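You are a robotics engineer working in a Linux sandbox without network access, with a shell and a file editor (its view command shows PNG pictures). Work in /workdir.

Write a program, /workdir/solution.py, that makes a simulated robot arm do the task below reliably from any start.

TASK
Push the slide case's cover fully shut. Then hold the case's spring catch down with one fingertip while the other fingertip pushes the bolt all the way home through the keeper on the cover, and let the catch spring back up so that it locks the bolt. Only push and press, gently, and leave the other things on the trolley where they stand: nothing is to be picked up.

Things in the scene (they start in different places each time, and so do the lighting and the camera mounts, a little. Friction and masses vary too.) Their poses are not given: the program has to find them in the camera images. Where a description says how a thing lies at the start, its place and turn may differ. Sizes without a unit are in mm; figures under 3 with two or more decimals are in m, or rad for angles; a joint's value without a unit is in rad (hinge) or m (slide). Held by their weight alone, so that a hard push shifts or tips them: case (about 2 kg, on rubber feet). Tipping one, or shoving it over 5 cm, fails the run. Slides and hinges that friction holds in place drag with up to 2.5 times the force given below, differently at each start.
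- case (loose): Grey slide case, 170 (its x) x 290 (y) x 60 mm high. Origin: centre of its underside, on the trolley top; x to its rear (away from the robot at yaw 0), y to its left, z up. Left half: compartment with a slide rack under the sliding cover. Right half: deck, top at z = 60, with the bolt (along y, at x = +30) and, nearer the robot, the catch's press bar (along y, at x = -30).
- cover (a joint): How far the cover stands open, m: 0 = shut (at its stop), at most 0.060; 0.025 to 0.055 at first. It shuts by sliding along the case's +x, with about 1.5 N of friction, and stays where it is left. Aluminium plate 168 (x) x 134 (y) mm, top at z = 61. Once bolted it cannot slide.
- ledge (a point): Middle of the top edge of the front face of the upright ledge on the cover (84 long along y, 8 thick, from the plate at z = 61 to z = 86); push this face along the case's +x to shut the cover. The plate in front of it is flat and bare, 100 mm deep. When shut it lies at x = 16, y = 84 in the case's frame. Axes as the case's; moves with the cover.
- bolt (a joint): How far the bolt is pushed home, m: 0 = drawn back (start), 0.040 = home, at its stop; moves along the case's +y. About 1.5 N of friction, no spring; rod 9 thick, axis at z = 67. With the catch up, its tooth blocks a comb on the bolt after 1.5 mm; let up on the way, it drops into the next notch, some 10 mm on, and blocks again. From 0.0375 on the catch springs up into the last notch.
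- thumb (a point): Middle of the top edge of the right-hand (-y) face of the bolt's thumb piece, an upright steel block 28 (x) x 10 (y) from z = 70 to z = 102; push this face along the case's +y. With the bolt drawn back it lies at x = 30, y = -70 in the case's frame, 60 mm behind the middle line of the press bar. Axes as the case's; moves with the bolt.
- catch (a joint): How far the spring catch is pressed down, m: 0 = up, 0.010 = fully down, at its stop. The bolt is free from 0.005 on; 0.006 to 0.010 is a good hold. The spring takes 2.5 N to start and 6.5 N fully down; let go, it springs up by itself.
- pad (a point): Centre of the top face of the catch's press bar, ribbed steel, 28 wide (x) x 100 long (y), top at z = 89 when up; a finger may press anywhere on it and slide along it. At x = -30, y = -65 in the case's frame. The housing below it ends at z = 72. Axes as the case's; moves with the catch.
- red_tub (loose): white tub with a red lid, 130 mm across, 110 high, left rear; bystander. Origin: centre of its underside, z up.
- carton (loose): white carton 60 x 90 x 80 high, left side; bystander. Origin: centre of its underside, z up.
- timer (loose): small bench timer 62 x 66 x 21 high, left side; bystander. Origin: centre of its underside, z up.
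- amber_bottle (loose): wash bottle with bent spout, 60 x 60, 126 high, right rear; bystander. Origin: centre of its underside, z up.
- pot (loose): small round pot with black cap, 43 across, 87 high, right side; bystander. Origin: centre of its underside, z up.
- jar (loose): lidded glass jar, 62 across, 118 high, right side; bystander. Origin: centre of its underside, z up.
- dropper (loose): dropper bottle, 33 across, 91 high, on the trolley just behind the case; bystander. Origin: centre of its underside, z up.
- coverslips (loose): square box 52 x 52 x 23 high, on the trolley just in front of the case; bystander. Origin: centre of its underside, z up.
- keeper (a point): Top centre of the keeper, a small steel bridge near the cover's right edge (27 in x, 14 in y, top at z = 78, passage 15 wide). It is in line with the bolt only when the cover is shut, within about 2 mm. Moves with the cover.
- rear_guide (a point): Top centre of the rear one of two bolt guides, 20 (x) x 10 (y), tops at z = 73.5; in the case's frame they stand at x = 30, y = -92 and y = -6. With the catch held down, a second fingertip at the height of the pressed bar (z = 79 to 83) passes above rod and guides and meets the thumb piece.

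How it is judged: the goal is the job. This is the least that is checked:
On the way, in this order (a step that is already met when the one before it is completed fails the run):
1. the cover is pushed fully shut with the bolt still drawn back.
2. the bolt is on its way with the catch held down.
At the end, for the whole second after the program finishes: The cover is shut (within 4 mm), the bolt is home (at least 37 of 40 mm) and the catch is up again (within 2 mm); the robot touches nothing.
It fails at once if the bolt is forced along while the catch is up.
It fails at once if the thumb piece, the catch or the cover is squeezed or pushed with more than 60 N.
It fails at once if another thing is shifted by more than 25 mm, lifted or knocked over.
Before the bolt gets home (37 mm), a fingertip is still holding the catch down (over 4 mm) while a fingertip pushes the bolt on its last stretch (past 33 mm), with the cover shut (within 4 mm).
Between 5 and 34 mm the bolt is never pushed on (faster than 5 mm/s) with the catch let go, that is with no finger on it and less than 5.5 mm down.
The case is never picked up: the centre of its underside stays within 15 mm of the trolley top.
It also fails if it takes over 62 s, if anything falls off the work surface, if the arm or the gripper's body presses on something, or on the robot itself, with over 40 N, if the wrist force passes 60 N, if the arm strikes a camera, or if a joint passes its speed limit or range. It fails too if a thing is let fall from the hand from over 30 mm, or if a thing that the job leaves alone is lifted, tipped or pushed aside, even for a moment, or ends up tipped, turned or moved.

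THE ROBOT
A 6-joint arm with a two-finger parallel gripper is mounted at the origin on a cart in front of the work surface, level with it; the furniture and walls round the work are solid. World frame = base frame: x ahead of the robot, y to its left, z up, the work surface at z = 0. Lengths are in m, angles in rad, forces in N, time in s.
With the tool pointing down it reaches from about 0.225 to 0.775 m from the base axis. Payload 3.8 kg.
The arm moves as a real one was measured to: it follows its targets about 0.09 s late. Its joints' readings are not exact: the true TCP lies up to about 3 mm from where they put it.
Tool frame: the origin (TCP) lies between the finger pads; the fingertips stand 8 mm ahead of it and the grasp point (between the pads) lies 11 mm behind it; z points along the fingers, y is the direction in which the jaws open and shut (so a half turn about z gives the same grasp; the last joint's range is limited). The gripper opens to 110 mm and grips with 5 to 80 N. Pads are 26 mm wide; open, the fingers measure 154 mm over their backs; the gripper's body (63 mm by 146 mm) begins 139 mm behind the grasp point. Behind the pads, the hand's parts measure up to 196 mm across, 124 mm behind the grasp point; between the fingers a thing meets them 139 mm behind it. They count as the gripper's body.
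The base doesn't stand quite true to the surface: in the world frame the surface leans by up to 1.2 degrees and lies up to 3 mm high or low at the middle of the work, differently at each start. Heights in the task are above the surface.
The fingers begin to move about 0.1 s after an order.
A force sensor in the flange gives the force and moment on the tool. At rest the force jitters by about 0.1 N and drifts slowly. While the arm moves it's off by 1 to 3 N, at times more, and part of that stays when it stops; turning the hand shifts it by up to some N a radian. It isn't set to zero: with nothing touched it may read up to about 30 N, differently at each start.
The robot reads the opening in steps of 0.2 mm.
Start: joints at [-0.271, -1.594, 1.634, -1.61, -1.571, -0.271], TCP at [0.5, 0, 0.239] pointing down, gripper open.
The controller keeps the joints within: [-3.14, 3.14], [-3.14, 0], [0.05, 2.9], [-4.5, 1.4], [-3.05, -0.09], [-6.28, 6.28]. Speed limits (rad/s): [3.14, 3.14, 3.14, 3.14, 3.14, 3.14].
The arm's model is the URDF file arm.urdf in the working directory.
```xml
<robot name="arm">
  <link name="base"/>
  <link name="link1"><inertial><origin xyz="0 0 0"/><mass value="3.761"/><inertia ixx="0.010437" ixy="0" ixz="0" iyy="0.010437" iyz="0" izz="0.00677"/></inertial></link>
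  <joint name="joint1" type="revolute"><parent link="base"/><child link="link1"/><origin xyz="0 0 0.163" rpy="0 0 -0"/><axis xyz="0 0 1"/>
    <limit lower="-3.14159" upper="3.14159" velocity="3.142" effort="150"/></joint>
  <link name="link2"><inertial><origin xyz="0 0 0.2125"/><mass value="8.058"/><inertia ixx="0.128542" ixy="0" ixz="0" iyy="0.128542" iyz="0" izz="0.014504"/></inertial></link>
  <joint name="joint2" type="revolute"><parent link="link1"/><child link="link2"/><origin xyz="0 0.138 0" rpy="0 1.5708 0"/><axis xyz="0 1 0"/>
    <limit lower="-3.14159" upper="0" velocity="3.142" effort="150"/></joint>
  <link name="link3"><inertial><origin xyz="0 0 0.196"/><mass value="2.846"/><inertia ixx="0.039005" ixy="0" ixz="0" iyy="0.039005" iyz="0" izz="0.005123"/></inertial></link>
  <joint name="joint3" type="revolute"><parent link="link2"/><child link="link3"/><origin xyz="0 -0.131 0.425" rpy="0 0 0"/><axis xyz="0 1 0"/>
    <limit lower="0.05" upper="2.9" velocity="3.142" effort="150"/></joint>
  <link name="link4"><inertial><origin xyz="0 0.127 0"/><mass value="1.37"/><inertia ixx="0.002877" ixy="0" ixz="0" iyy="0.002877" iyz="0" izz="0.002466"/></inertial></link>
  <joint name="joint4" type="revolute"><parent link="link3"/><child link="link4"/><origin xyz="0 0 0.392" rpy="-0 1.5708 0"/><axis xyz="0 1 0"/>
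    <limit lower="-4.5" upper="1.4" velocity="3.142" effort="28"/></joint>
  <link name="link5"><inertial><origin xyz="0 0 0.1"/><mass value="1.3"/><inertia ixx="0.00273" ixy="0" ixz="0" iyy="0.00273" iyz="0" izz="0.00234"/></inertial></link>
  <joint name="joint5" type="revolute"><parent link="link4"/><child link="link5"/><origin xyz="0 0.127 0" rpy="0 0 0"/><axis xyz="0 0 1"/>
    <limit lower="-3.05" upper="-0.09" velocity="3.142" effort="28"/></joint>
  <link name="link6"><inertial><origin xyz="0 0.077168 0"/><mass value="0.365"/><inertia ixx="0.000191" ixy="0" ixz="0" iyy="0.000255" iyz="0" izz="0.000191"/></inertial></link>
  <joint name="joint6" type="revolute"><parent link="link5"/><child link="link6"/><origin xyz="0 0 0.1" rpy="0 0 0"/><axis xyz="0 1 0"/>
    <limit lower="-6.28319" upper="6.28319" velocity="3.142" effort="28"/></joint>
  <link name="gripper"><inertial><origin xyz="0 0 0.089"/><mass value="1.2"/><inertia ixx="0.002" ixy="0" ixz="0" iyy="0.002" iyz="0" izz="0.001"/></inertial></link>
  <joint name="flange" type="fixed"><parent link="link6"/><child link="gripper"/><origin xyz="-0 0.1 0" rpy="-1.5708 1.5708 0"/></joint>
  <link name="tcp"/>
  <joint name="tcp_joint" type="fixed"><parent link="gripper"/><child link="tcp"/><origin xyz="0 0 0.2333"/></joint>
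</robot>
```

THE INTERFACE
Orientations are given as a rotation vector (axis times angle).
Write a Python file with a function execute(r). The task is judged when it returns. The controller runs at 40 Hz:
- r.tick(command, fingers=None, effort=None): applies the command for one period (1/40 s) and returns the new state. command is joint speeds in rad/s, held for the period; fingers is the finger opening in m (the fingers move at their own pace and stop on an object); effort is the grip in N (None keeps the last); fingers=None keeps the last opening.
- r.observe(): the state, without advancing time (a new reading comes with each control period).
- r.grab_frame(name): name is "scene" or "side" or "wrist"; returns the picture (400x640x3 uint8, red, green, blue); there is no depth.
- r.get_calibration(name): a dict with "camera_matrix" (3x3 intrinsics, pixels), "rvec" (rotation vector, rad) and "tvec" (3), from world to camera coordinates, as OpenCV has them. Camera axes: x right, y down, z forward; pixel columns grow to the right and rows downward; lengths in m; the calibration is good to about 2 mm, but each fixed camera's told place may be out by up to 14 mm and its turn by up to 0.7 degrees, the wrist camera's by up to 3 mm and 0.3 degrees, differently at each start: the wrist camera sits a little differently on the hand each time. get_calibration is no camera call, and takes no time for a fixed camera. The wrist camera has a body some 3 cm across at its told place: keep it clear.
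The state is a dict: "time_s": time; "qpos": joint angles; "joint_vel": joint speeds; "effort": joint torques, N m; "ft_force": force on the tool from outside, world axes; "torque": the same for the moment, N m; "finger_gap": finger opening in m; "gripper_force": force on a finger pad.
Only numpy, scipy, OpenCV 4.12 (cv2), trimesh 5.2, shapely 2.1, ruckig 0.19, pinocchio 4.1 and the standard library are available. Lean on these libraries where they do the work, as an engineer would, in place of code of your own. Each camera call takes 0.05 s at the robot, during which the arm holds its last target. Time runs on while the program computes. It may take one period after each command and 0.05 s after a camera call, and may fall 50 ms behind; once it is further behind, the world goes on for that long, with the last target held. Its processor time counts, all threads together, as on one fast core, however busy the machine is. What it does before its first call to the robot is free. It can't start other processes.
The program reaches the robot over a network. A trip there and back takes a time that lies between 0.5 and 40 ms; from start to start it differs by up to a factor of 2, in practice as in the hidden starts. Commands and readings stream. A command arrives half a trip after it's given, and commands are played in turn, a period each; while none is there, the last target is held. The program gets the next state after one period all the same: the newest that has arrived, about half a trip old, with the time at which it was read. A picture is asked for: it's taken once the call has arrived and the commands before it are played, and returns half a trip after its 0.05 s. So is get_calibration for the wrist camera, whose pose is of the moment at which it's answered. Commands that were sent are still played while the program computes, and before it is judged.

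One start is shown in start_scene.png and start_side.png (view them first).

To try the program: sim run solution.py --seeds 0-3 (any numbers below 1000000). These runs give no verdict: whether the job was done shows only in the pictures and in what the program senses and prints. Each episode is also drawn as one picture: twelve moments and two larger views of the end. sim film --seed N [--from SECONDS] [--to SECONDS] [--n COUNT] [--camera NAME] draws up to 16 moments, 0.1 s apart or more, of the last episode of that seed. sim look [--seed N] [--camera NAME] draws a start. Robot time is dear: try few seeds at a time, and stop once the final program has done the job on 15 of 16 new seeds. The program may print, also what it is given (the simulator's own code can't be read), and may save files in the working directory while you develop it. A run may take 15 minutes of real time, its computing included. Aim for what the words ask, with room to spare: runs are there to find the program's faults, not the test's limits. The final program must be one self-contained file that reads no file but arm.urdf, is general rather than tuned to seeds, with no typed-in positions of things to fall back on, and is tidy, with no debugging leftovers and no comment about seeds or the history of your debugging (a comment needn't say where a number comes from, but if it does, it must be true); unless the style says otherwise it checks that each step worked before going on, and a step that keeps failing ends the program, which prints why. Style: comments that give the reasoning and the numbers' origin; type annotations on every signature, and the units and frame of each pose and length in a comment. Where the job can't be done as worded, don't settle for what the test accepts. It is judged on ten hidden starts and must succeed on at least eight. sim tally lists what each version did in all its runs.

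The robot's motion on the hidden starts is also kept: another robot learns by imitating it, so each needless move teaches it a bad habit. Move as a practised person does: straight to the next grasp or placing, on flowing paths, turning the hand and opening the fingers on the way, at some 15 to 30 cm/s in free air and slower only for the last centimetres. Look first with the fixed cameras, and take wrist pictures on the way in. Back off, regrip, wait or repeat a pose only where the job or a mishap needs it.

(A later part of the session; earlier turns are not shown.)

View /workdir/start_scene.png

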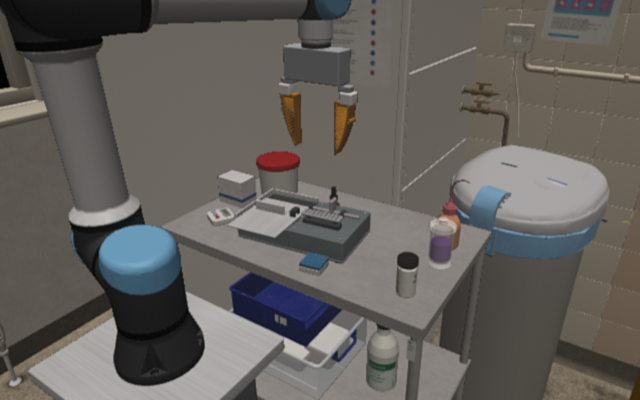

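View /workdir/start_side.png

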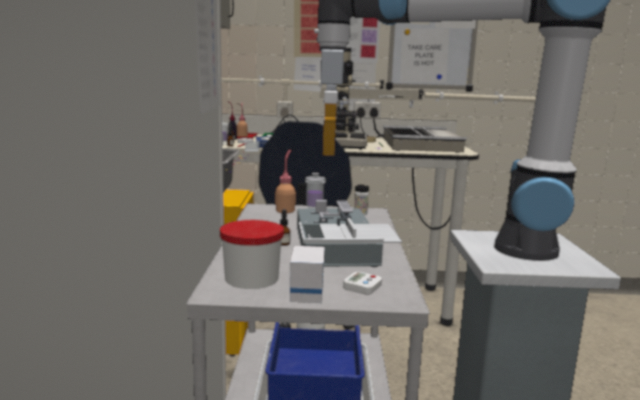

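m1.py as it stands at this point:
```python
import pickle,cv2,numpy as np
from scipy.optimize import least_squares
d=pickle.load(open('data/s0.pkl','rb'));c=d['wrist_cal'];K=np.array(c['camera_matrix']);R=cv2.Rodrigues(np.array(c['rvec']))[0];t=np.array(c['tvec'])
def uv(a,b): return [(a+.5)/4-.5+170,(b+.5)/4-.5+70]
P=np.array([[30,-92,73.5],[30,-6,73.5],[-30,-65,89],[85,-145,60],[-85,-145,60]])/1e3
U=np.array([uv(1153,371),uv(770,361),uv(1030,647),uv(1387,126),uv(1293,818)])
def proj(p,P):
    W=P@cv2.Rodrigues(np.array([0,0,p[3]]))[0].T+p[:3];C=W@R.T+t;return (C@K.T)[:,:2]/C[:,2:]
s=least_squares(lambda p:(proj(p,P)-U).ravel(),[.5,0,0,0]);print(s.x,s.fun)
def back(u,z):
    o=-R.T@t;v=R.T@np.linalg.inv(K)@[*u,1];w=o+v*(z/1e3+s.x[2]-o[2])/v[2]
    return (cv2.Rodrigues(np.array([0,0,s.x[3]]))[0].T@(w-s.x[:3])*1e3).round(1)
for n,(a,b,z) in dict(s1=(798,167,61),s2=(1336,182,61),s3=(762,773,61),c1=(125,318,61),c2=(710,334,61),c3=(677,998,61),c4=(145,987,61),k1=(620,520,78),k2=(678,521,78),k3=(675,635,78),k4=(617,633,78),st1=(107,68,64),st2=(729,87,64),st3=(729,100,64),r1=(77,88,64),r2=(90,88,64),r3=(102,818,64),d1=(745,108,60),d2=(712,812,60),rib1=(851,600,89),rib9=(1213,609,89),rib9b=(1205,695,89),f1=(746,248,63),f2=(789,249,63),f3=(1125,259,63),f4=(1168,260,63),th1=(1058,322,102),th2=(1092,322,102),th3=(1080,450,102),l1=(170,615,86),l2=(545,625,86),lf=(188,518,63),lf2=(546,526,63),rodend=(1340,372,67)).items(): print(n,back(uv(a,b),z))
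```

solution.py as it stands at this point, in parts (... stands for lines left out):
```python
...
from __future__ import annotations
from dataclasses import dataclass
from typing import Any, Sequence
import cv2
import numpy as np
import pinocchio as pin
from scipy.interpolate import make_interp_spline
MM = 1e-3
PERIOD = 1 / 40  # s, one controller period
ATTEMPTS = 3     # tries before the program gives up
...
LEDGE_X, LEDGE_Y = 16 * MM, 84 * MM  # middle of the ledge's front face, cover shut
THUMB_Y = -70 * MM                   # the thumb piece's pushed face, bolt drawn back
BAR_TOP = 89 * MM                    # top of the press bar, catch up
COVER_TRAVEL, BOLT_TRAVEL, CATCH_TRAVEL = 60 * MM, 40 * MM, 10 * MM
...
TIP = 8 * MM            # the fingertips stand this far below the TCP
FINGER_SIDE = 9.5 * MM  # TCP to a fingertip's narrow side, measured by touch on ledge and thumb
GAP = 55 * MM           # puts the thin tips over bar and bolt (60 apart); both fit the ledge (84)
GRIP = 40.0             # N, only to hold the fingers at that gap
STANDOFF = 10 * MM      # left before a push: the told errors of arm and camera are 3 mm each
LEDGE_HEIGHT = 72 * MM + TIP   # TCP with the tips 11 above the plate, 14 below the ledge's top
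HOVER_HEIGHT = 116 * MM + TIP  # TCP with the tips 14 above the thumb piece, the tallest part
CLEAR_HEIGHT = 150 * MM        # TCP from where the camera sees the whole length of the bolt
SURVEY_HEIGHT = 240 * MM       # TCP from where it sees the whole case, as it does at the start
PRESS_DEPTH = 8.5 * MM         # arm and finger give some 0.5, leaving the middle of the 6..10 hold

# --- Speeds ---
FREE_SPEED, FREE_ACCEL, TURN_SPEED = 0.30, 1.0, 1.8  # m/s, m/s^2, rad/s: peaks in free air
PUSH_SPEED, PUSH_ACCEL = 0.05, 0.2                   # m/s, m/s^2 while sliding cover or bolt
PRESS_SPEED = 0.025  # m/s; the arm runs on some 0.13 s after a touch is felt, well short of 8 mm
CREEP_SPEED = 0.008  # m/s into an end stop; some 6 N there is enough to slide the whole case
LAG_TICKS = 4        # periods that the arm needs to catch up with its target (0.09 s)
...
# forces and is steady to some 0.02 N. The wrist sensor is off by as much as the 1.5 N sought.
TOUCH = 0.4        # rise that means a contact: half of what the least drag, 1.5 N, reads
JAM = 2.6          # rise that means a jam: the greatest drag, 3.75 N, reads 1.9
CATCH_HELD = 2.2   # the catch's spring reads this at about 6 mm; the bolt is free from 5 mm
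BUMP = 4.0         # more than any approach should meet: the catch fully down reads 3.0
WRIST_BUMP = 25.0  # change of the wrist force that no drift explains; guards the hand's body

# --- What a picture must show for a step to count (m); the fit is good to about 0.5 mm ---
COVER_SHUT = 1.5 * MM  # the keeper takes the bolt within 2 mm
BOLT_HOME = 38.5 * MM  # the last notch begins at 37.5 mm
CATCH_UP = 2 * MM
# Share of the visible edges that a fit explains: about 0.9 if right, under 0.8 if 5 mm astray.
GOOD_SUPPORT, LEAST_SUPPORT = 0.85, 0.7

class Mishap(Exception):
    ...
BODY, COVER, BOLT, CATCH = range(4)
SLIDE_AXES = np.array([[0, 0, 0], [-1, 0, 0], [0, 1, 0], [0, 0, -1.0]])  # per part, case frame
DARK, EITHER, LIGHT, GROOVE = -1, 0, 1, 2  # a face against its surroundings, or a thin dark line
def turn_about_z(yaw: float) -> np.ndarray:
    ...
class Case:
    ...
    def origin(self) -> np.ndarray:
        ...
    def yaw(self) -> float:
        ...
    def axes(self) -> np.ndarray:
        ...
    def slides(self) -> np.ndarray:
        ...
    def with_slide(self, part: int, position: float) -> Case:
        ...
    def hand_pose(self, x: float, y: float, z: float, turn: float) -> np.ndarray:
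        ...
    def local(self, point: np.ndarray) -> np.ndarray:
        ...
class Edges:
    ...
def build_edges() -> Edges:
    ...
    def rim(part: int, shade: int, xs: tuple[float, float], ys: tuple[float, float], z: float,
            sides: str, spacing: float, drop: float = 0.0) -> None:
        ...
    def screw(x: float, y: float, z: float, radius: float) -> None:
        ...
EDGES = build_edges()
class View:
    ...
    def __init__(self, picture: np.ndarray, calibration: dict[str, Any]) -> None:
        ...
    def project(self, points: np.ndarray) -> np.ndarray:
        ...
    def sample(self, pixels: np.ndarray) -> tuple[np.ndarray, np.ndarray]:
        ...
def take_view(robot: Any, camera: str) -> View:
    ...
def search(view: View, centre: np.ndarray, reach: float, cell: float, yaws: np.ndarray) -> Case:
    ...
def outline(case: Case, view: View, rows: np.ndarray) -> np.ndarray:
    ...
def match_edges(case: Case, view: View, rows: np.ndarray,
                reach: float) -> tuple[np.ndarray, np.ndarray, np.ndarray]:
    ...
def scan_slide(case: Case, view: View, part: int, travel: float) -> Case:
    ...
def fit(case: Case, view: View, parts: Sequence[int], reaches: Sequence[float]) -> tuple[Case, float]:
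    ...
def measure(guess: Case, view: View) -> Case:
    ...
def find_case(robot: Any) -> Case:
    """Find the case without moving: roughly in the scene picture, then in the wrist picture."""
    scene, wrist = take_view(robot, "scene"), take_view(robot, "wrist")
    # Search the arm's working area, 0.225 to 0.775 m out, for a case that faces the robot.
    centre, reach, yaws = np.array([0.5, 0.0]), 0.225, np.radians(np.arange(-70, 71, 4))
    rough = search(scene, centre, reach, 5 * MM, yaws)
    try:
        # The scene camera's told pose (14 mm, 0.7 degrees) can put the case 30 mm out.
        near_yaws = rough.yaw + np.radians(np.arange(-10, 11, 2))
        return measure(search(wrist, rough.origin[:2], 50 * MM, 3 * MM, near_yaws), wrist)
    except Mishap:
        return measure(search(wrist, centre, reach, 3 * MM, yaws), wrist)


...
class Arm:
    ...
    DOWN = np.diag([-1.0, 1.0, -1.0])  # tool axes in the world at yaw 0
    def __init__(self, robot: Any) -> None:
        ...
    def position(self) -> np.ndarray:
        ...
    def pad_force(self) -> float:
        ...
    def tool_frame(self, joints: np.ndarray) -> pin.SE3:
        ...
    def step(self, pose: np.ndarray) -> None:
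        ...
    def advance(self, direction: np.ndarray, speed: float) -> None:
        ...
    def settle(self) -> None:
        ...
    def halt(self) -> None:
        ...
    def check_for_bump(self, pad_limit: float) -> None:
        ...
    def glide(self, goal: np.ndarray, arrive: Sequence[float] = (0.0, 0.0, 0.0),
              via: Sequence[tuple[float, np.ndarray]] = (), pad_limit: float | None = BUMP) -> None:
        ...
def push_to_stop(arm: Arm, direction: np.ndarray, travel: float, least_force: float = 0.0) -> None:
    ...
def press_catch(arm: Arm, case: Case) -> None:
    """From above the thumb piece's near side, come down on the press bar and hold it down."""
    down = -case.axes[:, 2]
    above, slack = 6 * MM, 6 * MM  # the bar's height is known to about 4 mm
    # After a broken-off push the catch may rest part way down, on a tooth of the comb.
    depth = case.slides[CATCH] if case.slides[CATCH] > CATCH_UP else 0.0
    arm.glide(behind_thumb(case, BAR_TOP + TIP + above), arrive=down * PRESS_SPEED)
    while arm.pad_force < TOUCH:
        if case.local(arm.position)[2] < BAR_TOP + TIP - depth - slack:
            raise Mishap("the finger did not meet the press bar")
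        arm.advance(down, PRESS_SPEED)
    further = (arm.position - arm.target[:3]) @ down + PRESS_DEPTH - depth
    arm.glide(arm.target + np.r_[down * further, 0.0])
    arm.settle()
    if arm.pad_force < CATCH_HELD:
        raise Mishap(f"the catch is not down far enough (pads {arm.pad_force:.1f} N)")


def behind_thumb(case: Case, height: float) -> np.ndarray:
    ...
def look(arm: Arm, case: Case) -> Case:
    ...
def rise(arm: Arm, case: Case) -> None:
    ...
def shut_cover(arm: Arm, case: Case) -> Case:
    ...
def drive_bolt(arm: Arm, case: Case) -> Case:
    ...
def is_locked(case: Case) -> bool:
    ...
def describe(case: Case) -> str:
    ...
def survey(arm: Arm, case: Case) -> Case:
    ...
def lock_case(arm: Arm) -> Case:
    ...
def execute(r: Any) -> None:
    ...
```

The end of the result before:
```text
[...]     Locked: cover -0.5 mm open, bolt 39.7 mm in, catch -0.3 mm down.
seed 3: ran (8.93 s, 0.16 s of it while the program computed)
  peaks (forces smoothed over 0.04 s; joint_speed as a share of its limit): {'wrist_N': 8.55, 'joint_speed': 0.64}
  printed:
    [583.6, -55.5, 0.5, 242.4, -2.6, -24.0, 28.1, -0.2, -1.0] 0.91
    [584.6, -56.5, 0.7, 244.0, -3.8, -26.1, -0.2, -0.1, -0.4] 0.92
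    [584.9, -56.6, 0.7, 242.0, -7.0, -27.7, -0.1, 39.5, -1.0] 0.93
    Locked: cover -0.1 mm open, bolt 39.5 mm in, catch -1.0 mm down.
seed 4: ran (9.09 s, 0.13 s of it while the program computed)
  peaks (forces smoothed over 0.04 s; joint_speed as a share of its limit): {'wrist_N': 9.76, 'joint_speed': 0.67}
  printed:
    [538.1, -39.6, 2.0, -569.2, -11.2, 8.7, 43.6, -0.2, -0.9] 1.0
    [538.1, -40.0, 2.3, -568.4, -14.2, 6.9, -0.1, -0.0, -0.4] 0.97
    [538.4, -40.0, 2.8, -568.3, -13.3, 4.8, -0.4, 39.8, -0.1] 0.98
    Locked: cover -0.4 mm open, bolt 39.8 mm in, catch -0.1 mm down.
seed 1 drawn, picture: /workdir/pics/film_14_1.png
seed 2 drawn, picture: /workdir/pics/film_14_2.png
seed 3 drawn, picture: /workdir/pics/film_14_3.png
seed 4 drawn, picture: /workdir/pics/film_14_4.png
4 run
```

```bash
cd /workdir; cat > t6.py <<'E'
from solution import *;import pickle,glob,sys
np.set_printoptions(precision=1,suppress=True,linewidth=160,floatmode='fixed')
class R:
    def observe(s): return L[0][2]
for n,f in enumerate(sorted(glob.glob('data/dev_*.pkl'))):
    L,I,C=pickle.load(open(f,'rb'));a=Arm(R());c=Case(C[0]);pp=None;print(f);clear=[]
    for k,(ph,cmd,s) in enumerate(L):
        T=a.tool_frame(s['qpos']);p=c.local(T.translation)*1e3;tr=T.rotation@a.DOWN.T;yaw=np.arctan2(tr[1,0],tr[0,0])-c.yaw
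        v=0 if pp is None else np.linalg.norm(p-pp)*40;pp=p
        near='halt' in ''.join(x[0] for x in L[max(0,k-6):k+4])
        if (n==0 and k%4==0) or near and n in(0,1): print(ph[:22].ljust(22),'%.2f'%s['time_s'],p,'%.0f'%np.degrees(yaw),'v%.0f'%v,'g%.2f'%s['gripper_force'])
        if len(C)>1 and 'look' in ph: c=Case(C[1])
    g=np.array([s['gripper_force'] for _,_,s in L]);print('max pad',g.max(),'holds',[round(L[k][2]['gripper_force'],2) for k in range(len(L)) if L[k][0]=='settle/press_catch'])
E
python t6.py
```

View /workdir/pics/film_14_4.png

```text
data/dev_5381.pkl
glide/shut_cover       0.26 [-53.7   9.5 237.1] 33 v0 g0.00
glide/shut_cover       0.36 [-53.7   9.6 236.9] 33 v8 g0.00
glide/shut_cover       0.46 [-53.9  11.1 233.8] 32 v55 g0.00
glide/shut_cover       0.56 [-54.6  15.6 224.6] 30 v134 g0.00
glide/shut_cover       0.66 [-55.8  23.4 208.2] 26 v210 g0.00
glide/shut_cover       0.76 [-57.3  34.0 185.8] 22 v268 g0.00
glide/shut_cover       0.86 [-58.6  46.2 159.9] 17 v293 g0.00
glide/shut_cover       0.96 [-59.4  58.5 133.8] 11 v281 g0.00
glide/shut_cover       1.06 [-59.2  69.3 110.9] 6 v233 g0.00
glide/shut_cover       1.16 [-57.5  77.3  93.8] 3 v162 g0.00
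glide/shut_cover       1.26 [-54.4  82.0  83.9] 1 v88 g0.00
advance/push_to_stop   1.36 [-49.9  83.7  80.3] 0 v51 g0.00
advance/push_to_stop   1.46 [-44.9  84.0  79.9] 0 v50 g0.00
advance/push_to_stop   1.56 [-39.8  84.0  80.0] 0 v51 g1.36
advance/push_to_stop   1.66 [-35.2  84.0  79.9] 0 v49 g1.52
advance/push_to_stop   1.76 [-30.2  84.0  79.9] 0 v50 g1.52
advance/push_to_stop   1.86 [-25.2  83.9  79.9] 0 v50 g1.52
advance/push_to_stop   1.96 [-20.2  83.9  79.8] -0 v50 g1.52
advance/push_to_stop   2.06 [-15.2  83.9  79.8] -0 v50 g1.52
advance/push_to_stop   2.16 [-10.2  83.9  79.8] -0 v50 g1.51
advance/push_to_stop   2.26 [-5.2 83.9 79.8] -0 v50 g1.51
advance/push_to_stop   2.36 [-1.0 83.8 79.8] -0 v36 g1.46
advance/push_to_stop   2.46 [ 1.2 83.8 79.7] -0 v15 g1.43
advance/push_to_stop   2.56 [ 2.2 83.9 79.8] -0 v8 g1.44
advance/push_to_stop   2.66 [ 3.0 83.8 79.8] -0 v8 g1.44
advance/push_to_stop   2.68 [ 3.2 83.9 79.8] -0 v8 g1.43
advance/push_to_stop   2.71 [ 3.4 83.8 79.8] -0 v8 g1.44
advance/push_to_stop   2.73 [ 3.6 83.8 79.8] -0 v8 g2.19
halt/push_to_stop      2.76 [ 3.6 83.8 79.7] -0 v3 g2.87
halt/push_to_stop      2.78 [ 3.7 83.8 79.7] -0 v1 g3.05
glide/shut_cover       2.81 [ 3.6 83.8 79.6] -0 v4 g2.31
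glide/shut_cover       2.83 [ 3.5 83.9 79.6] 0 v5 g1.46
glide/shut_cover       2.86 [ 3.4 83.9 79.7] 0 v3 g1.04
glide/shut_cover       2.88 [ 3.3 83.9 79.7] 0 v3 g0.72
glide/shut_cover       2.91 [ 3.3 83.8 79.8] 0 v6 g0.44
glide/shut_cover       2.93 [ 3.2 83.7 80.1] 0 v12 g0.30
glide/shut_cover       2.96 [ 3.1 83.5 80.6] 0 v20 g0.08
glide/shut_cover       3.06 [ 2.0 82.2 84.9] 1 v64 g0.00
glide/shut_cover       3.16 [-0.1 78.7 93.2] 3 v109 g0.00
glide/shut_cover       3.26 [ -2.7  72.3 104.4] 7 v143 g0.00
glide/shut_cover       3.36 [ -5.4  62.4 116.2] 13 v163 g0.00
glide/shut_cover       3.46 [ -7.5  49.1 126.7] 20 v175 g0.00
glide/shut_cover       3.56 [ -8.9  32.9 134.8] 29 v186 g0.00
glide/shut_cover       3.66 [ -9.3  14.5 139.8] 38 v194 g0.00
glide/shut_cover       3.76 [ -8.9  -5.0 141.8] 48 v197 g0.00
glide/shut_cover       3.86 [ -7.7 -24.5 141.2] 58 v193 g0.00
glide/shut_cover       3.96 [ -6.2 -42.7 138.7] 67 v179 g0.00
glide/shut_cover       4.06 [ -4.4 -58.7 135.0] 75 v155 g0.00
glide/shut_cover       4.16 [ -2.8 -71.6 131.1] 81 v123 g0.00
glide/shut_cover       4.26 [ -1.5 -80.9 127.8] 86 v85 g0.00
glide/shut_cover       4.36 [ -0.5 -86.6 125.5] 88 v48 g0.00
glide/shut_cover       4.46 [ -0.1 -89.1 124.3] 90 v17 g0.00
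settle/look            4.56 [  0.1 -89.5 123.6] 90 v2 g0.00
glide/press_catch      4.71 [  0.2 -89.6 123.5] 90 v2 g0.00
glide/press_catch      4.81 [  0.3 -89.5 120.8] 90 v50 g0.00
glide/press_catch      4.91 [  0.2 -89.5 112.7] 90 v92 g0.00
advance/press_catch    5.01 [ -0.2 -89.5 105.2] 90 v57 g0.00
advance/press_catch    5.11 [ -0.1 -89.5 101.9] 90 v28 g0.00
advance/press_catch    5.21 [ -0.0 -89.5  99.4] 90 v25 g0.00
glide/press_catch      5.31 [  0.1 -89.5  97.0] 90 v25 g1.40
glide/press_catch      5.41 [  0.1 -89.5  93.8] 90 v35 g1.99
settle/press_catch     5.51 [  0.1 -89.5  91.1] 90 v18 g2.48
advance/push_to_stop   5.61 [  0.1 -89.5  90.5] 90 v1 g2.57
advance/push_to_stop   5.71 [  0.1 -89.1  90.5] 90 v7 g2.58
advance/push_to_stop   5.81 [  0.3 -87.2  90.6] 90 v28 g2.58
advance/push_to_stop   5.91 [  0.4 -83.2  90.6] 90 v46 g2.59
advance/push_to_stop   6.01 [  0.4 -78.5  90.6] 90 v48 g3.92
advance/push_to_stop   6.11 [  0.4 -73.6  90.7] 90 v50 g3.92
advance/push_to_stop   6.21 [  0.5 -68.6  90.7] 90 v50 g3.92
advance/push_to_stop   6.31 [  0.5 -63.5  90.7] 90 v50 g3.93
advance/push_to_stop   6.41 [  0.5 -58.5  90.7] 90 v50 g3.94
advance/push_to_stop   6.51 [  0.5 -53.5  90.7] 90 v50 g3.95
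advance/push_to_stop   6.61 [  0.6 -48.6  90.7] 90 v47 g3.94
advance/push_to_stop   6.71 [  0.5 -45.0  90.7] 90 v30 g3.91
advance/push_to_stop   6.81 [  0.5 -43.3  90.7] 90 v11 g3.89
advance/push_to_stop   6.91 [  0.5 -42.4  90.7] 90 v8 g3.89
advance/push_to_stop   6.93 [  0.5 -42.2  90.7] 90 v8 g3.89
advance/push_to_stop   6.96 [  0.5 -42.0  90.7] 90 v8 g3.89
advance/push_to_stop   6.98 [  0.5 -41.8  90.7] 90 v7 g4.72
halt/push_to_stop      7.01 [  0.6 -41.8  90.7] 90 v3 g5.23
halt/push_to_stop      7.03 [  0.6 -41.8  90.7] 90 v2 g5.12
glide/rise             7.06 [  0.6 -42.0  90.8] 90 v7 g4.25
glide/rise             7.08 [  0.6 -42.0  90.9] 90 v4 g3.49
glide/rise             7.11 [  0.7 -42.1  90.9] 90 v4 g3.14
glide/rise             7.13 [  0.7 -42.1  91.1] 90 v8 g2.90
glide/rise             7.16 [  0.7 -42.2  91.5] 90 v16 g2.67
glide/rise             7.18 [  0.6 -42.2  92.3] 90 v29 g2.38
glide/rise             7.21 [  0.6 -42.3  93.4] 90 v46 g2.06
glide/rise             7.31 [  0.4 -43.1 103.1] 90 v126 g0.00
glide/rise             7.41 [  0.5 -44.8 119.5] 90 v179 g0.00
glide/rise             7.51 [  0.7 -46.4 136.4] 90 v155 g0.00
glide/rise             7.61 [  0.9 -47.4 147.1] 90 v75 g0.00
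settle/look            7.71 [  0.8 -47.8 150.0] 90 v10 g0.00
max pad 5.233370638217785 holds [2.48, 2.53, 2.56, 2.57]
data/dev_5488.pkl
advance/push_to_stop   2.55 [ 5.5 83.9 79.9] -0 v8 g1.59
advance/push_to_stop   2.58 [ 5.7 83.9 79.9] -0 v8 g1.59
advance/push_to_stop   2.60 [ 5.9 83.9 79.8] -0 v7 g2.52
halt/push_to_stop      2.62 [ 6.0 83.9 79.8] -0 v3 g3.23
halt/push_to_stop      2.65 [ 6.0 83.8 79.8] -0 v1 g3.40
glide/shut_cover       2.67 [ 5.9 83.8 79.8] -0 v5 g2.57
glide/shut_cover       2.70 [ 5.8 83.8 79.8] -0 v4 g1.68
glide/shut_cover       2.73 [ 5.7 83.8 79.8] -0 v2 g1.19
glide/shut_cover       2.75 [ 5.7 83.8 79.8] 0 v3 g0.80
glide/shut_cover       2.77 [ 5.6 83.8 80.0] 0 v7 g0.50
glide/shut_cover       2.80 [ 5.5 83.8 80.3] 0 v11 g0.28
advance/push_to_stop   6.97 [  0.3 -40.1  88.6] 90 v8 g3.69
advance/push_to_stop   7.00 [  0.3 -39.9  88.6] 90 v8 g3.70
advance/push_to_stop   7.03 [  0.3 -39.8  88.6] 90 v6 g4.62
halt/push_to_stop      7.05 [  0.3 -39.8  88.6] 90 v2 g5.03
halt/push_to_stop      7.08 [  0.3 -39.8  88.7] 90 v3 g4.96
glide/rise             7.10 [  0.3 -40.0  88.8] 90 v8 g3.91
glide/rise             7.12 [  0.3 -40.1  88.9] 90 v7 g2.98
glide/rise             7.15 [  0.4 -40.2  89.0] 90 v7 g2.63
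glide/rise             7.17 [  0.4 -40.2  89.2] 90 v9 g2.50
glide/rise             7.20 [  0.4 -40.2  89.6] 90 v16 g2.41
glide/rise             7.22 [  0.4 -40.3  90.4] 90 v29 g2.26
max pad 5.026522889857006 holds [2.52, 2.56, 2.59, 2.6]
data/dev_5591.pkl
max pad 4.4900518224977874 holds [2.46, 2.51, 2.54, 2.55]
data/dev_5836.pkl
max pad 4.790830353442743 holds [2.53, 2.58, 2.6, 2.61]
```

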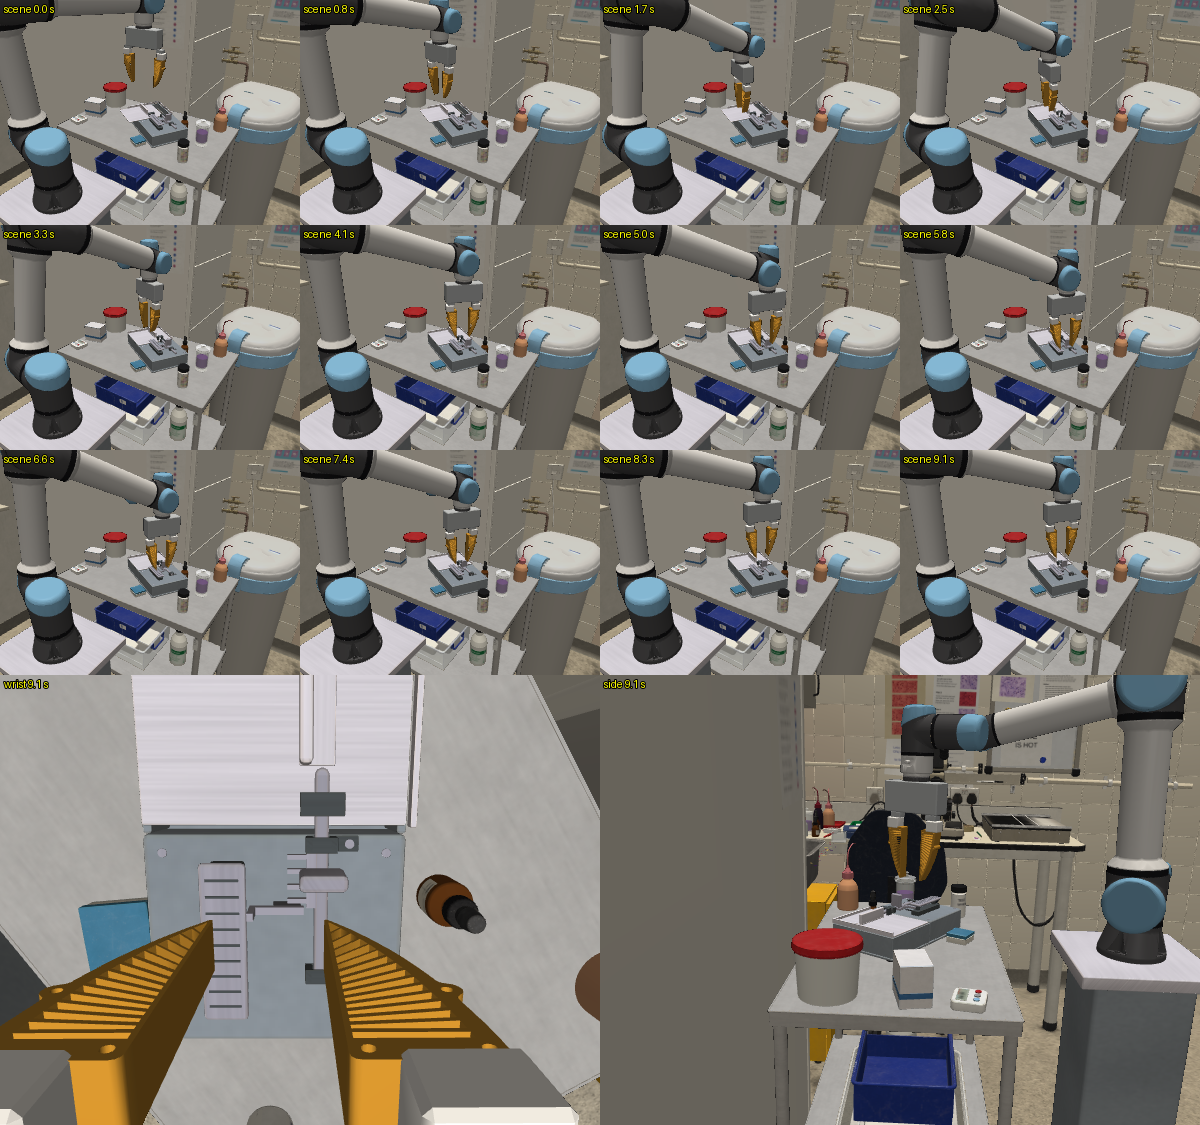

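```bash
cd /workdir; python - <<'E'
s=open('solution.py').read()
def rep(a,b):
    global s
    assert a in s,a
    s=s.replace(a,b)
rep("PRESS_DEPTH = 8.5 * MM         # arm and finger give some 0.5, leaving the middle of the 6..10 hold","PRESS_DEPTH = 9 * MM           # arm and finger give about 1, leaving the middle of the 6..10 hold")
rep("the fit is good to about 0.5 mm","the fit is good to about 1 mm")
rep("    # Search the arm's working area, 0.225 to 0.775 m out, for a case that faces the robot.\n","    # Search round the middle of the arm's reach (m, world) for a case that faces the robot.\n")
rep('''    except Mishap:
        return measure(search''','''    except Mishap:  # the scene picture may have misled: search all of the wrist picture
        return measure(search''')
rep('''From above the thumb piece's near side, come down on the press bar and hold it down.''','''Come down behind the thumb piece until the other finger holds the press bar down.''')
rep("above, slack = 6 * MM, 6 * MM  # the bar's height is known to about 4 mm","slack = 6 * MM  # how far off the bar's height may be: the errors of arm and camera together")
rep("BAR_TOP + TIP + above","BAR_TOP + TIP + slack")
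open('solution.py','w').write(s)
E
mkdir -p looks; for i in $(seq 100 139); do f=$(sim look --seed $i --camera wrist | awk '{print $2}'); mv $f looks/w$i.png; done
cat > t7.py <<'E'
from solution import *;import pickle,glob
import solution as S
np.set_printoptions(precision=1,suppress=True,linewidth=160)
of=S.fit
def f(*a):
    r=of(*a);S.sup=r[1];return r
S.fit=f
d=pickle.load(open('data/s0.pkl','rb'))
class R:
    def observe(s): return d['state']
def dist(P,lo,hi): return np.linalg.norm(np.maximum(np.maximum(np.array(lo)-P,P-np.array(hi)),0),axis=-1)
A=[]
for fn in sorted(glob.glob('looks/*.png')):
    v=View(cv2.imread(fn)[...,::-1].copy(),d['wrist_cal'])
    c=measure(search(v,np.array([.5,0]),.225,.003,np.radians(np.arange(-70,71,4))),v)
    a=Arm(R());T=[]
    def step(p): a.velocity=(p-a.target)*40;a.target=p;T.append(p)
    a.step=step;o=c.slides[COVER]
    a.glide(c.hand_pose(LEDGE_X-FINGER_SIDE-o-STANDOFF,LEDGE_Y,LEDGE_HEIGHT,0),arrive=c.axes[:,0]*PUSH_SPEED,pad_limit=None);n=len(T)
    a.target=c.hand_pose(.0065,LEDGE_Y,LEDGE_HEIGHT,0);a.velocity=np.zeros(4)
    a.glide(behind_thumb(c,HOVER_HEIGHT),via=[(.25,c.hand_pose(-.0035,.07,.108,.15))],pad_limit=None)
    F=np.array([[x,s*(27.5+w*(3+.35*h)),h-8] for x in(-9.5,0,9.5) for s in(-1,1) for w in(0,1) for h in(0,7,14,25)])
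    P=np.array([F@turn_about_z(p[3]-c.yaw).T+c.local(p[:3])*1e3 for p in T]);o*=1e3
    cl=[dist(P[:n],[16-o,42,61],[24-o,126,86]).min(),dist(P[:n],[16.5-o,12,61],[43.5-o,26,78]).min(),P[:n,:,2].min()-61,dist(P,[16,-70,70],[44,-60,102]).min(),dist(P,[-44,-115,70],[-16,-15,89]).min(),dist(P[n:],[16,42,61],[24,126,86]).min(1)[[2,5,8,12]].min(),(P[n:,:,0]-16)[P[n:,:,2]<86].max()]
    A.append(np.r_[c.state*1e3,S.sup*100,cl])
A=np.array(A);print(len(A));print(A.min(0));print(A.max(0))
E
python t7.py
cat > fault.py <<'E'
exec(open('dev.py').read())
_n=[0];_push=S.push_to_stop
def push(arm,d,travel,least_force=0.):
    _n[0]+=1
    if _n[0]==1:
        for k in range(int((travel+.002)/.03*40)): arm.advance(d,.03)
        arm.halt();return
    if _n[0]==3:
        for k in range(int(.034/.03*40)): arm.advance(d,.03)
        raise S.Mishap('injected')
    _push(arm,d,travel,least_force)
S.push_to_stop=push
E
sim run fault.py --seeds 6
```

```text
40
[ 457.6 -140.6   -3.1 -644.5  -28.6  -25.1   25.1   -0.7   -1.6   86.5   10.    21.9   11.    16.8   27.     0.1   -0. ]
[599.6  82.    5.  387.3   6.   10.4  54.2   0.8   1.6  99.6  10.   26.2  11.   17.5  27.    0.1  -0. ]
seed 6: ran (22.49 s, 0.36 s of it while the program computed)
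  peaks (forces smoothed over 0.04 s; joint_speed as a share of its limit): {'wrist_N': 9.3, 'joint_speed': 0.66}
  printed:
    [523.5, -95.9, 5.0, -110.5, -7.5, 11.9, 55.2, -0.0, -1.0] 0.96
    [524.9, -95.9, 5.5, -109.1, -7.2, 11.0, 6.9, 0.0, -1.0] 0.96
    Attempt 1: the cover still stands 6.9 mm open.
    [522.2, -95.6, 5.8, -108.9, -2.4, 11.9, 6.3, 0.3, 0.3] 0.98
    [524.8, -96.0, 5.5, -109.0, -6.8, 10.3, -0.3, 0.2, -0.8] 0.96
    Attempt 2: injected.
    [522.2, -95.7, 5.9, -109.0, -3.2, 13.5, -0.3, 23.1, 4.8] 0.96
    [525.2, -96.0, 5.8, -110.1, -7.4, 9.6, -0.4, 22.9, 4.5] 0.96
    [525.1, -95.9, 6.0, -110.0, -6.4, 12.2, -0.6, 39.5, -0.5] 0.95
    Locked: cover -0.6 mm open, bolt 39.5 mm in, catch -0.5 mm down.
seed 6 drawn, picture: /workdir/pics/film_15_6.png
1 run
```

```bash
cd /workdir; sim run solution.py --seeds 2000-2007
```

```text
seed 2000: ran (9.48 s, 0.12 s of it while the program computed)
  peaks (forces smoothed over 0.04 s; joint_speed as a share of its limit): {'wrist_N': 8.89, 'joint_speed': 0.67}
  printed:
    Locked: cover -0.9 mm open, bolt 39.7 mm in, catch -0.5 mm down.
seed 2001: ran (9.32 s, 0.21 s of it while the program computed)
  peaks (forces smoothed over 0.04 s; joint_speed as a share of its limit): {'wrist_N': 9.88, 'joint_speed': 0.62}
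  printed:
    Locked: cover -0.5 mm open, bolt 39.7 mm in, catch -0.3 mm down.
seed 2002: ran (9.22 s, 0.12 s of it while the program computed)
  peaks (forces smoothed over 0.04 s; joint_speed as a share of its limit): {'wrist_N': 9.86, 'joint_speed': 0.67}
  printed:
    Locked: cover -0.8 mm open, bolt 39.6 mm in, catch -0.2 mm down.
seed 2003: ran (9.37 s, 0.12 s of it while the program computed)
  peaks (forces smoothed over 0.04 s; joint_speed as a share of its limit): {'wrist_N': 10.06, 'joint_speed': 0.66}
  printed:
    Locked: cover -0.1 mm open, bolt 39.7 mm in, catch -0.6 mm down.
seed 2004: ran (9.27 s, 0.12 s of it while the program computed)
  peaks (forces smoothed over 0.04 s; joint_speed as a share of its limit): {'wrist_N': 9.89, 'joint_speed': 0.65}
  printed:
    Locked: cover -0.8 mm open, bolt 39.6 mm in, catch -0.2 mm down.
seed 2005: ran (8.97 s, 0.12 s of it while the program computed)
  peaks (forces smoothed over 0.04 s; joint_speed as a share of its limit): {'wrist_N': 9.49, 'joint_speed': 0.66}
  printed:
    Locked: cover -0.1 mm open, bolt 39.5 mm in, catch -0.6 mm down.
seed 2006: ran (9.23 s, 0.11 s of it while the program computed)
  peaks (forces smoothed over 0.04 s; joint_speed as a share of its limit): {'wrist_N': 11.34, 'joint_speed': 0.66}
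  printed:
    Locked: cover -0.2 mm open, bolt 39.5 mm in, catch -0.4 mm down.
seed 2007: ran (8.92 s, 0.12 s of it while the program computed)
  peaks (forces smoothed over 0.04 s; joint_speed as a share of its limit): {'wrist_N': 10.94, 'joint_speed': 0.68}
  printed:
    Locked: cover -0.2 mm open, bolt 39.6 mm in, catch -0.6 mm down.
seed 2000 drawn, picture: /workdir/pics/film_23_2000.png
seed 2001 drawn, picture: /workdir/pics/film_23_2001.png
seed 2002 drawn, picture: /workdir/pics/film_23_2002.png
seed 2003 drawn, picture: /workdir/pics/film_23_2003.png
seed 2004 drawn, picture: /workdir/pics/film_23_2004.png
seed 2005 drawn, picture: /workdir/pics/film_23_2005.png
seed 2006 drawn, picture: /workdir/pics/film_23_2006.png
seed 2007 drawn, picture: /workdir/pics/film_23_2007.png
8 run
```

```bash
cd /workdir; sim run solution.py --seeds 2008-2015 | grep -v drawn; python - <<'E'
import cv2,glob,numpy as np
F=sorted(glob.glob('pics/film_*_20??.png'),key=lambda f:f[-8:]);I=[cv2.imread(f) for f in F]
cv2.imwrite('pics/a.png',np.vstack([np.hstack([i[700:1080,90:510] for i in I[4*k:4*k+4]]) for k in range(4)]))
cv2.imwrite('pics/b.png',np.vstack([np.hstack([cv2.resize(i[r:r+225,c:c+300][60:170,80:240],None,fx=1.5,fy=1.5) for i in I[4*k:4*k+4] for r,c in((0,0),(450,900))]) for k in range(4)]))
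E
sim tally
```

View /workdir/pics/a.png

View /workdir/pics/b.png

```text
seed 2008: ran (9.12 s, 0.11 s of it while the program computed)
  peaks (forces smoothed over 0.04 s; joint_speed as a share of its limit): {'wrist_N': 9.48, 'joint_speed': 0.67}
  printed:
    Locked: cover -0.1 mm open, bolt 39.6 mm in, catch -0.3 mm down.
seed 2009: ran (9.06 s, 0.11 s of it while the program computed)
  peaks (forces smoothed over 0.04 s; joint_speed as a share of its limit): {'wrist_N': 11.2, 'joint_speed': 0.67}
  printed:
    Locked: cover -0.4 mm open, bolt 39.6 mm in, catch -0.6 mm down.
seed 2010: ran (9.44 s, 0.12 s of it while the program computed)
  peaks (forces smoothed over 0.04 s; joint_speed as a share of its limit): {'wrist_N': 9.71, 'joint_speed': 0.66}
  printed:
    Locked: cover -0.3 mm open, bolt 39.7 mm in, catch 0.1 mm down.
seed 2011: ran (9.22 s, 0.12 s of it while the program computed)
  peaks (forces smoothed over 0.04 s; joint_speed as a share of its limit): {'wrist_N': 8.73, 'joint_speed': 0.67}
  printed:
    Locked: cover -0.2 mm open, bolt 39.6 mm in, catch -0.2 mm down.
seed 2012: ran (9.55 s, 0.12 s of it while the program computed)
  peaks (forces smoothed over 0.04 s; joint_speed as a share of its limit): {'wrist_N': 9.41, 'joint_speed': 0.65}
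  printed:
    Locked: cover -0.3 mm open, bolt 39.8 mm in, catch -0.9 mm down.
seed 2013: ran (9.36 s, 0.12 s of it while the program computed)
  peaks (forces smoothed over 0.04 s; joint_speed as a share of its limit): {'wrist_N': 9.23, 'joint_speed': 0.65}
  printed:
    Locked: cover -0.7 mm open, bolt 39.7 mm in, catch -0.3 mm down.
seed 2014: ran (9.15 s, 0.12 s of it while the program computed)
  peaks (forces smoothed over 0.04 s; joint_speed as a share of its limit): {'wrist_N': 10.14, 'joint_speed': 0.67}
  printed:
    Locked: cover -0.4 mm open, bolt 39.5 mm in, catch -0.6 mm down.
seed 2015: ran (9.07 s, 0.12 s of it while the program computed)
  peaks (forces smoothed over 0.04 s; joint_speed as a share of its limit): {'wrist_N': 9.27, 'joint_speed': 0.62}
  printed:
    Locked: cover -0.6 mm open, bolt 39.7 mm in, catch -0.4 mm down.
8 run
version 1, probe.py: 8 runs, on seeds 0-7; peak wrist force 0 N, highest fall 0 mm, largest shift of a thing to be left alone 0 mm
version 2, probe2.py: 2 runs, on seeds 0-1; peak wrist force 14 N, highest fall 0 mm, largest shift of a thing to be left alone 0 mm
version 3, dev.py: 4 runs, on seeds 1-4; peak wrist force 10 N, highest fall 0 mm, largest shift of a thing to be left alone 0 mm
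version 4, fault.py: 1 runs, on seeds 6; peak wrist force 9 N, highest fall 0 mm, largest shift of a thing to be left alone 0 mm
version 5, solution.py as it stands: 16 runs, on seeds 2000-2015; peak wrist force 11 N, highest fall 0 mm, largest shift of a thing to be left alone 0 mm
```

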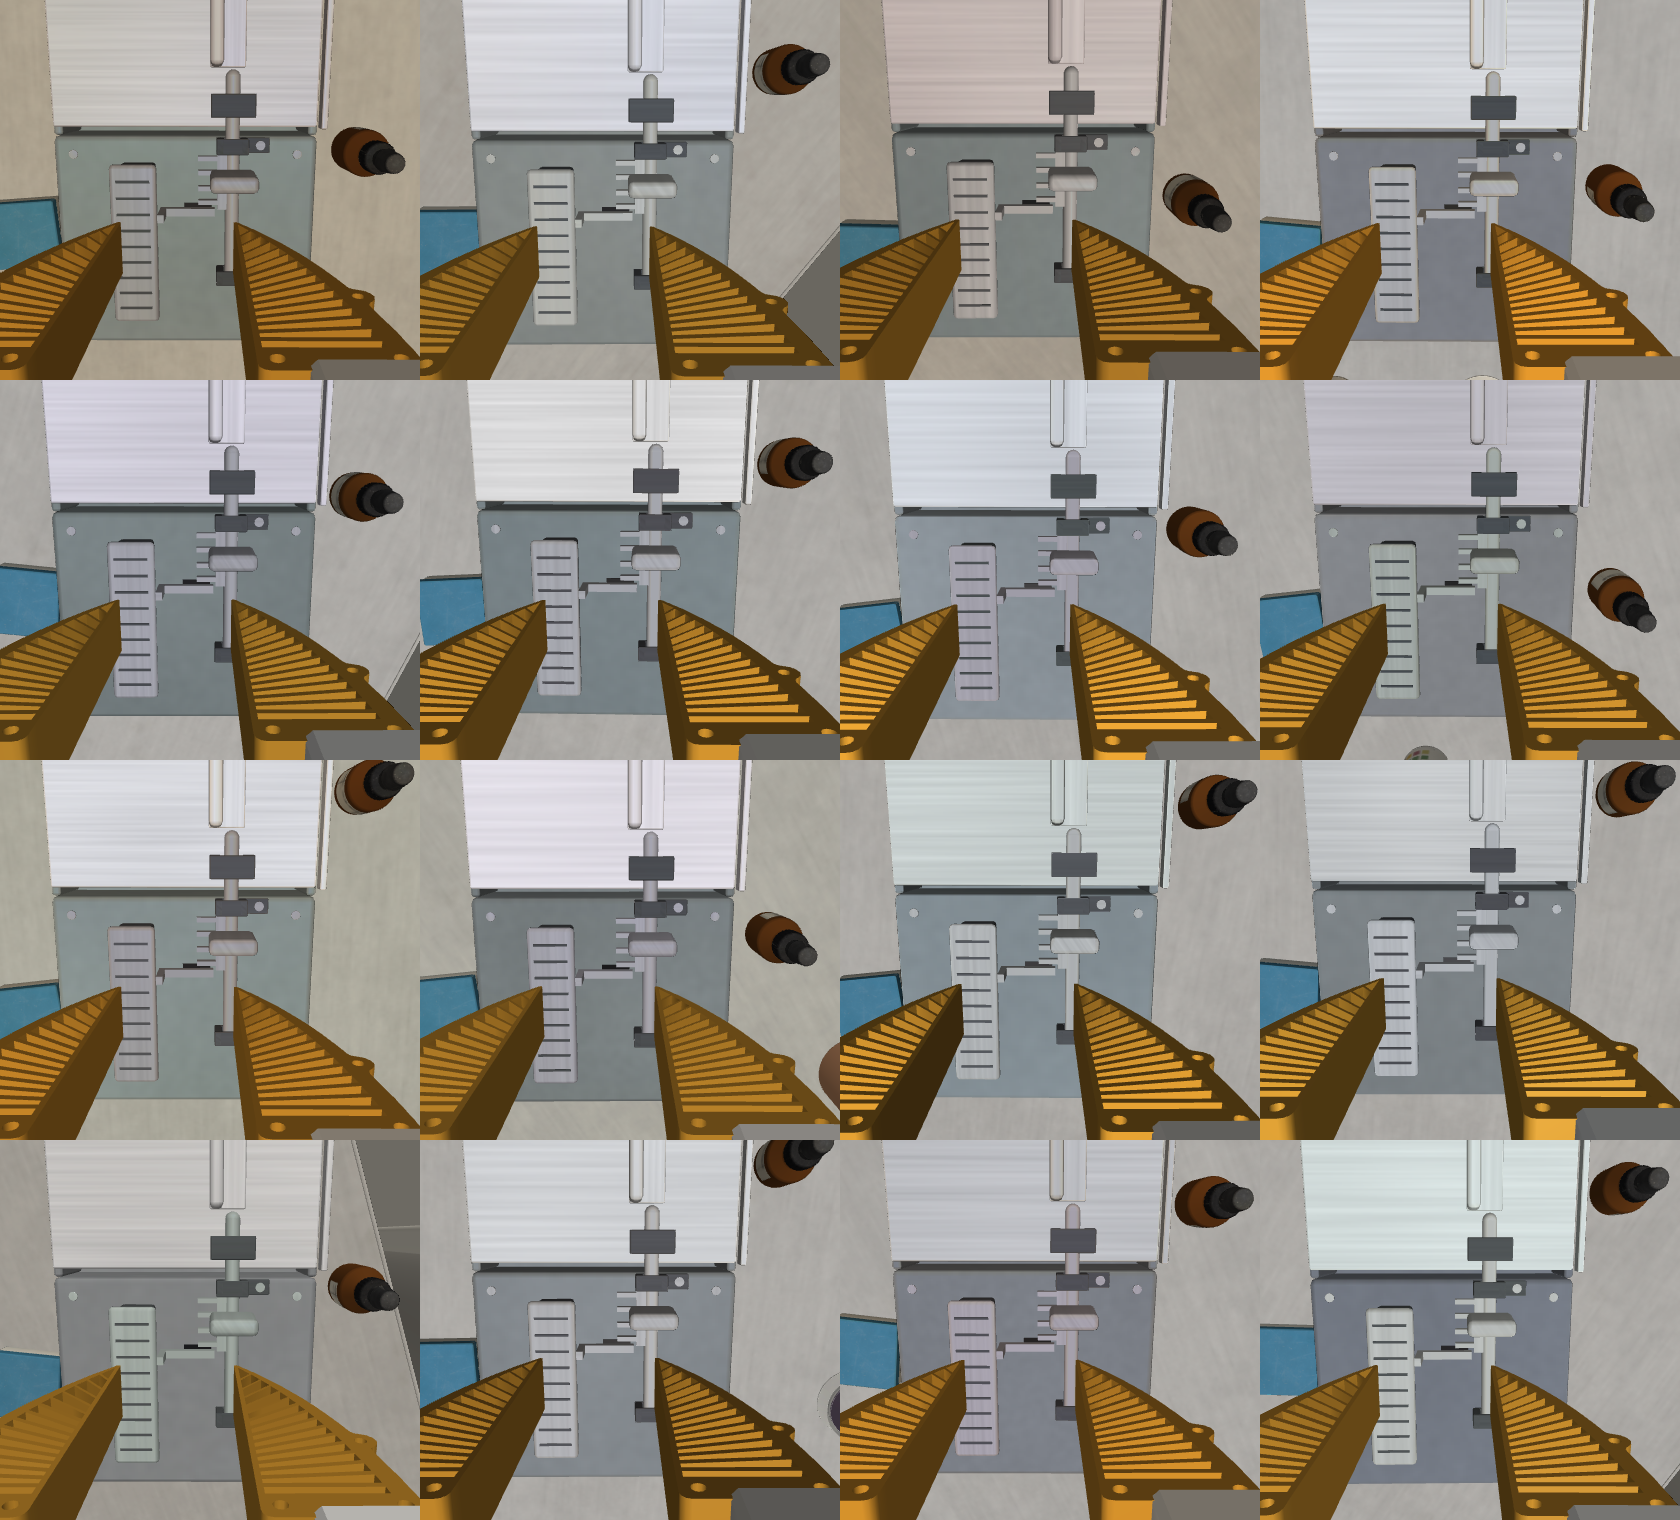

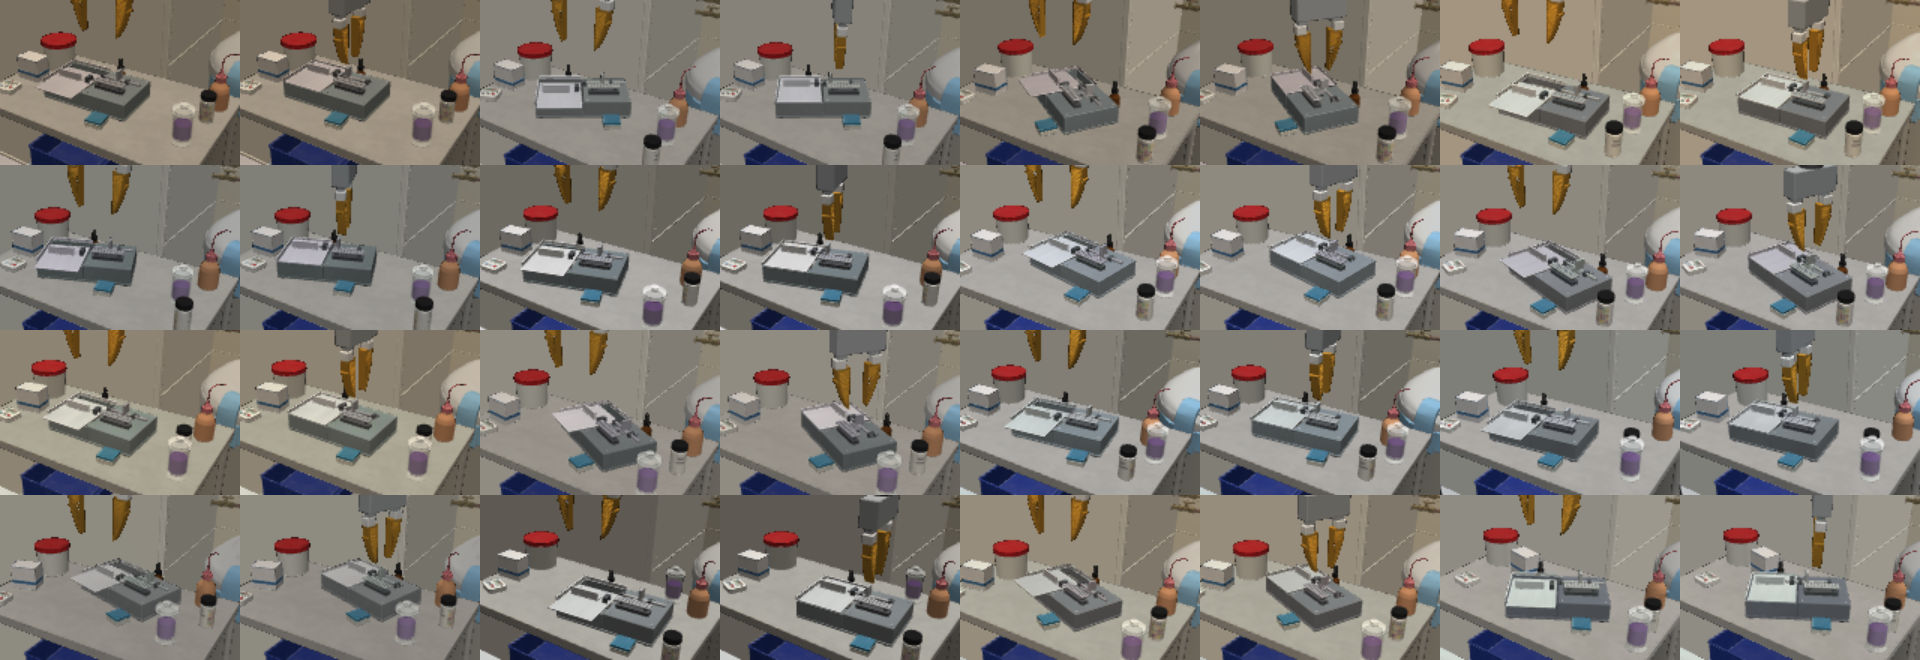

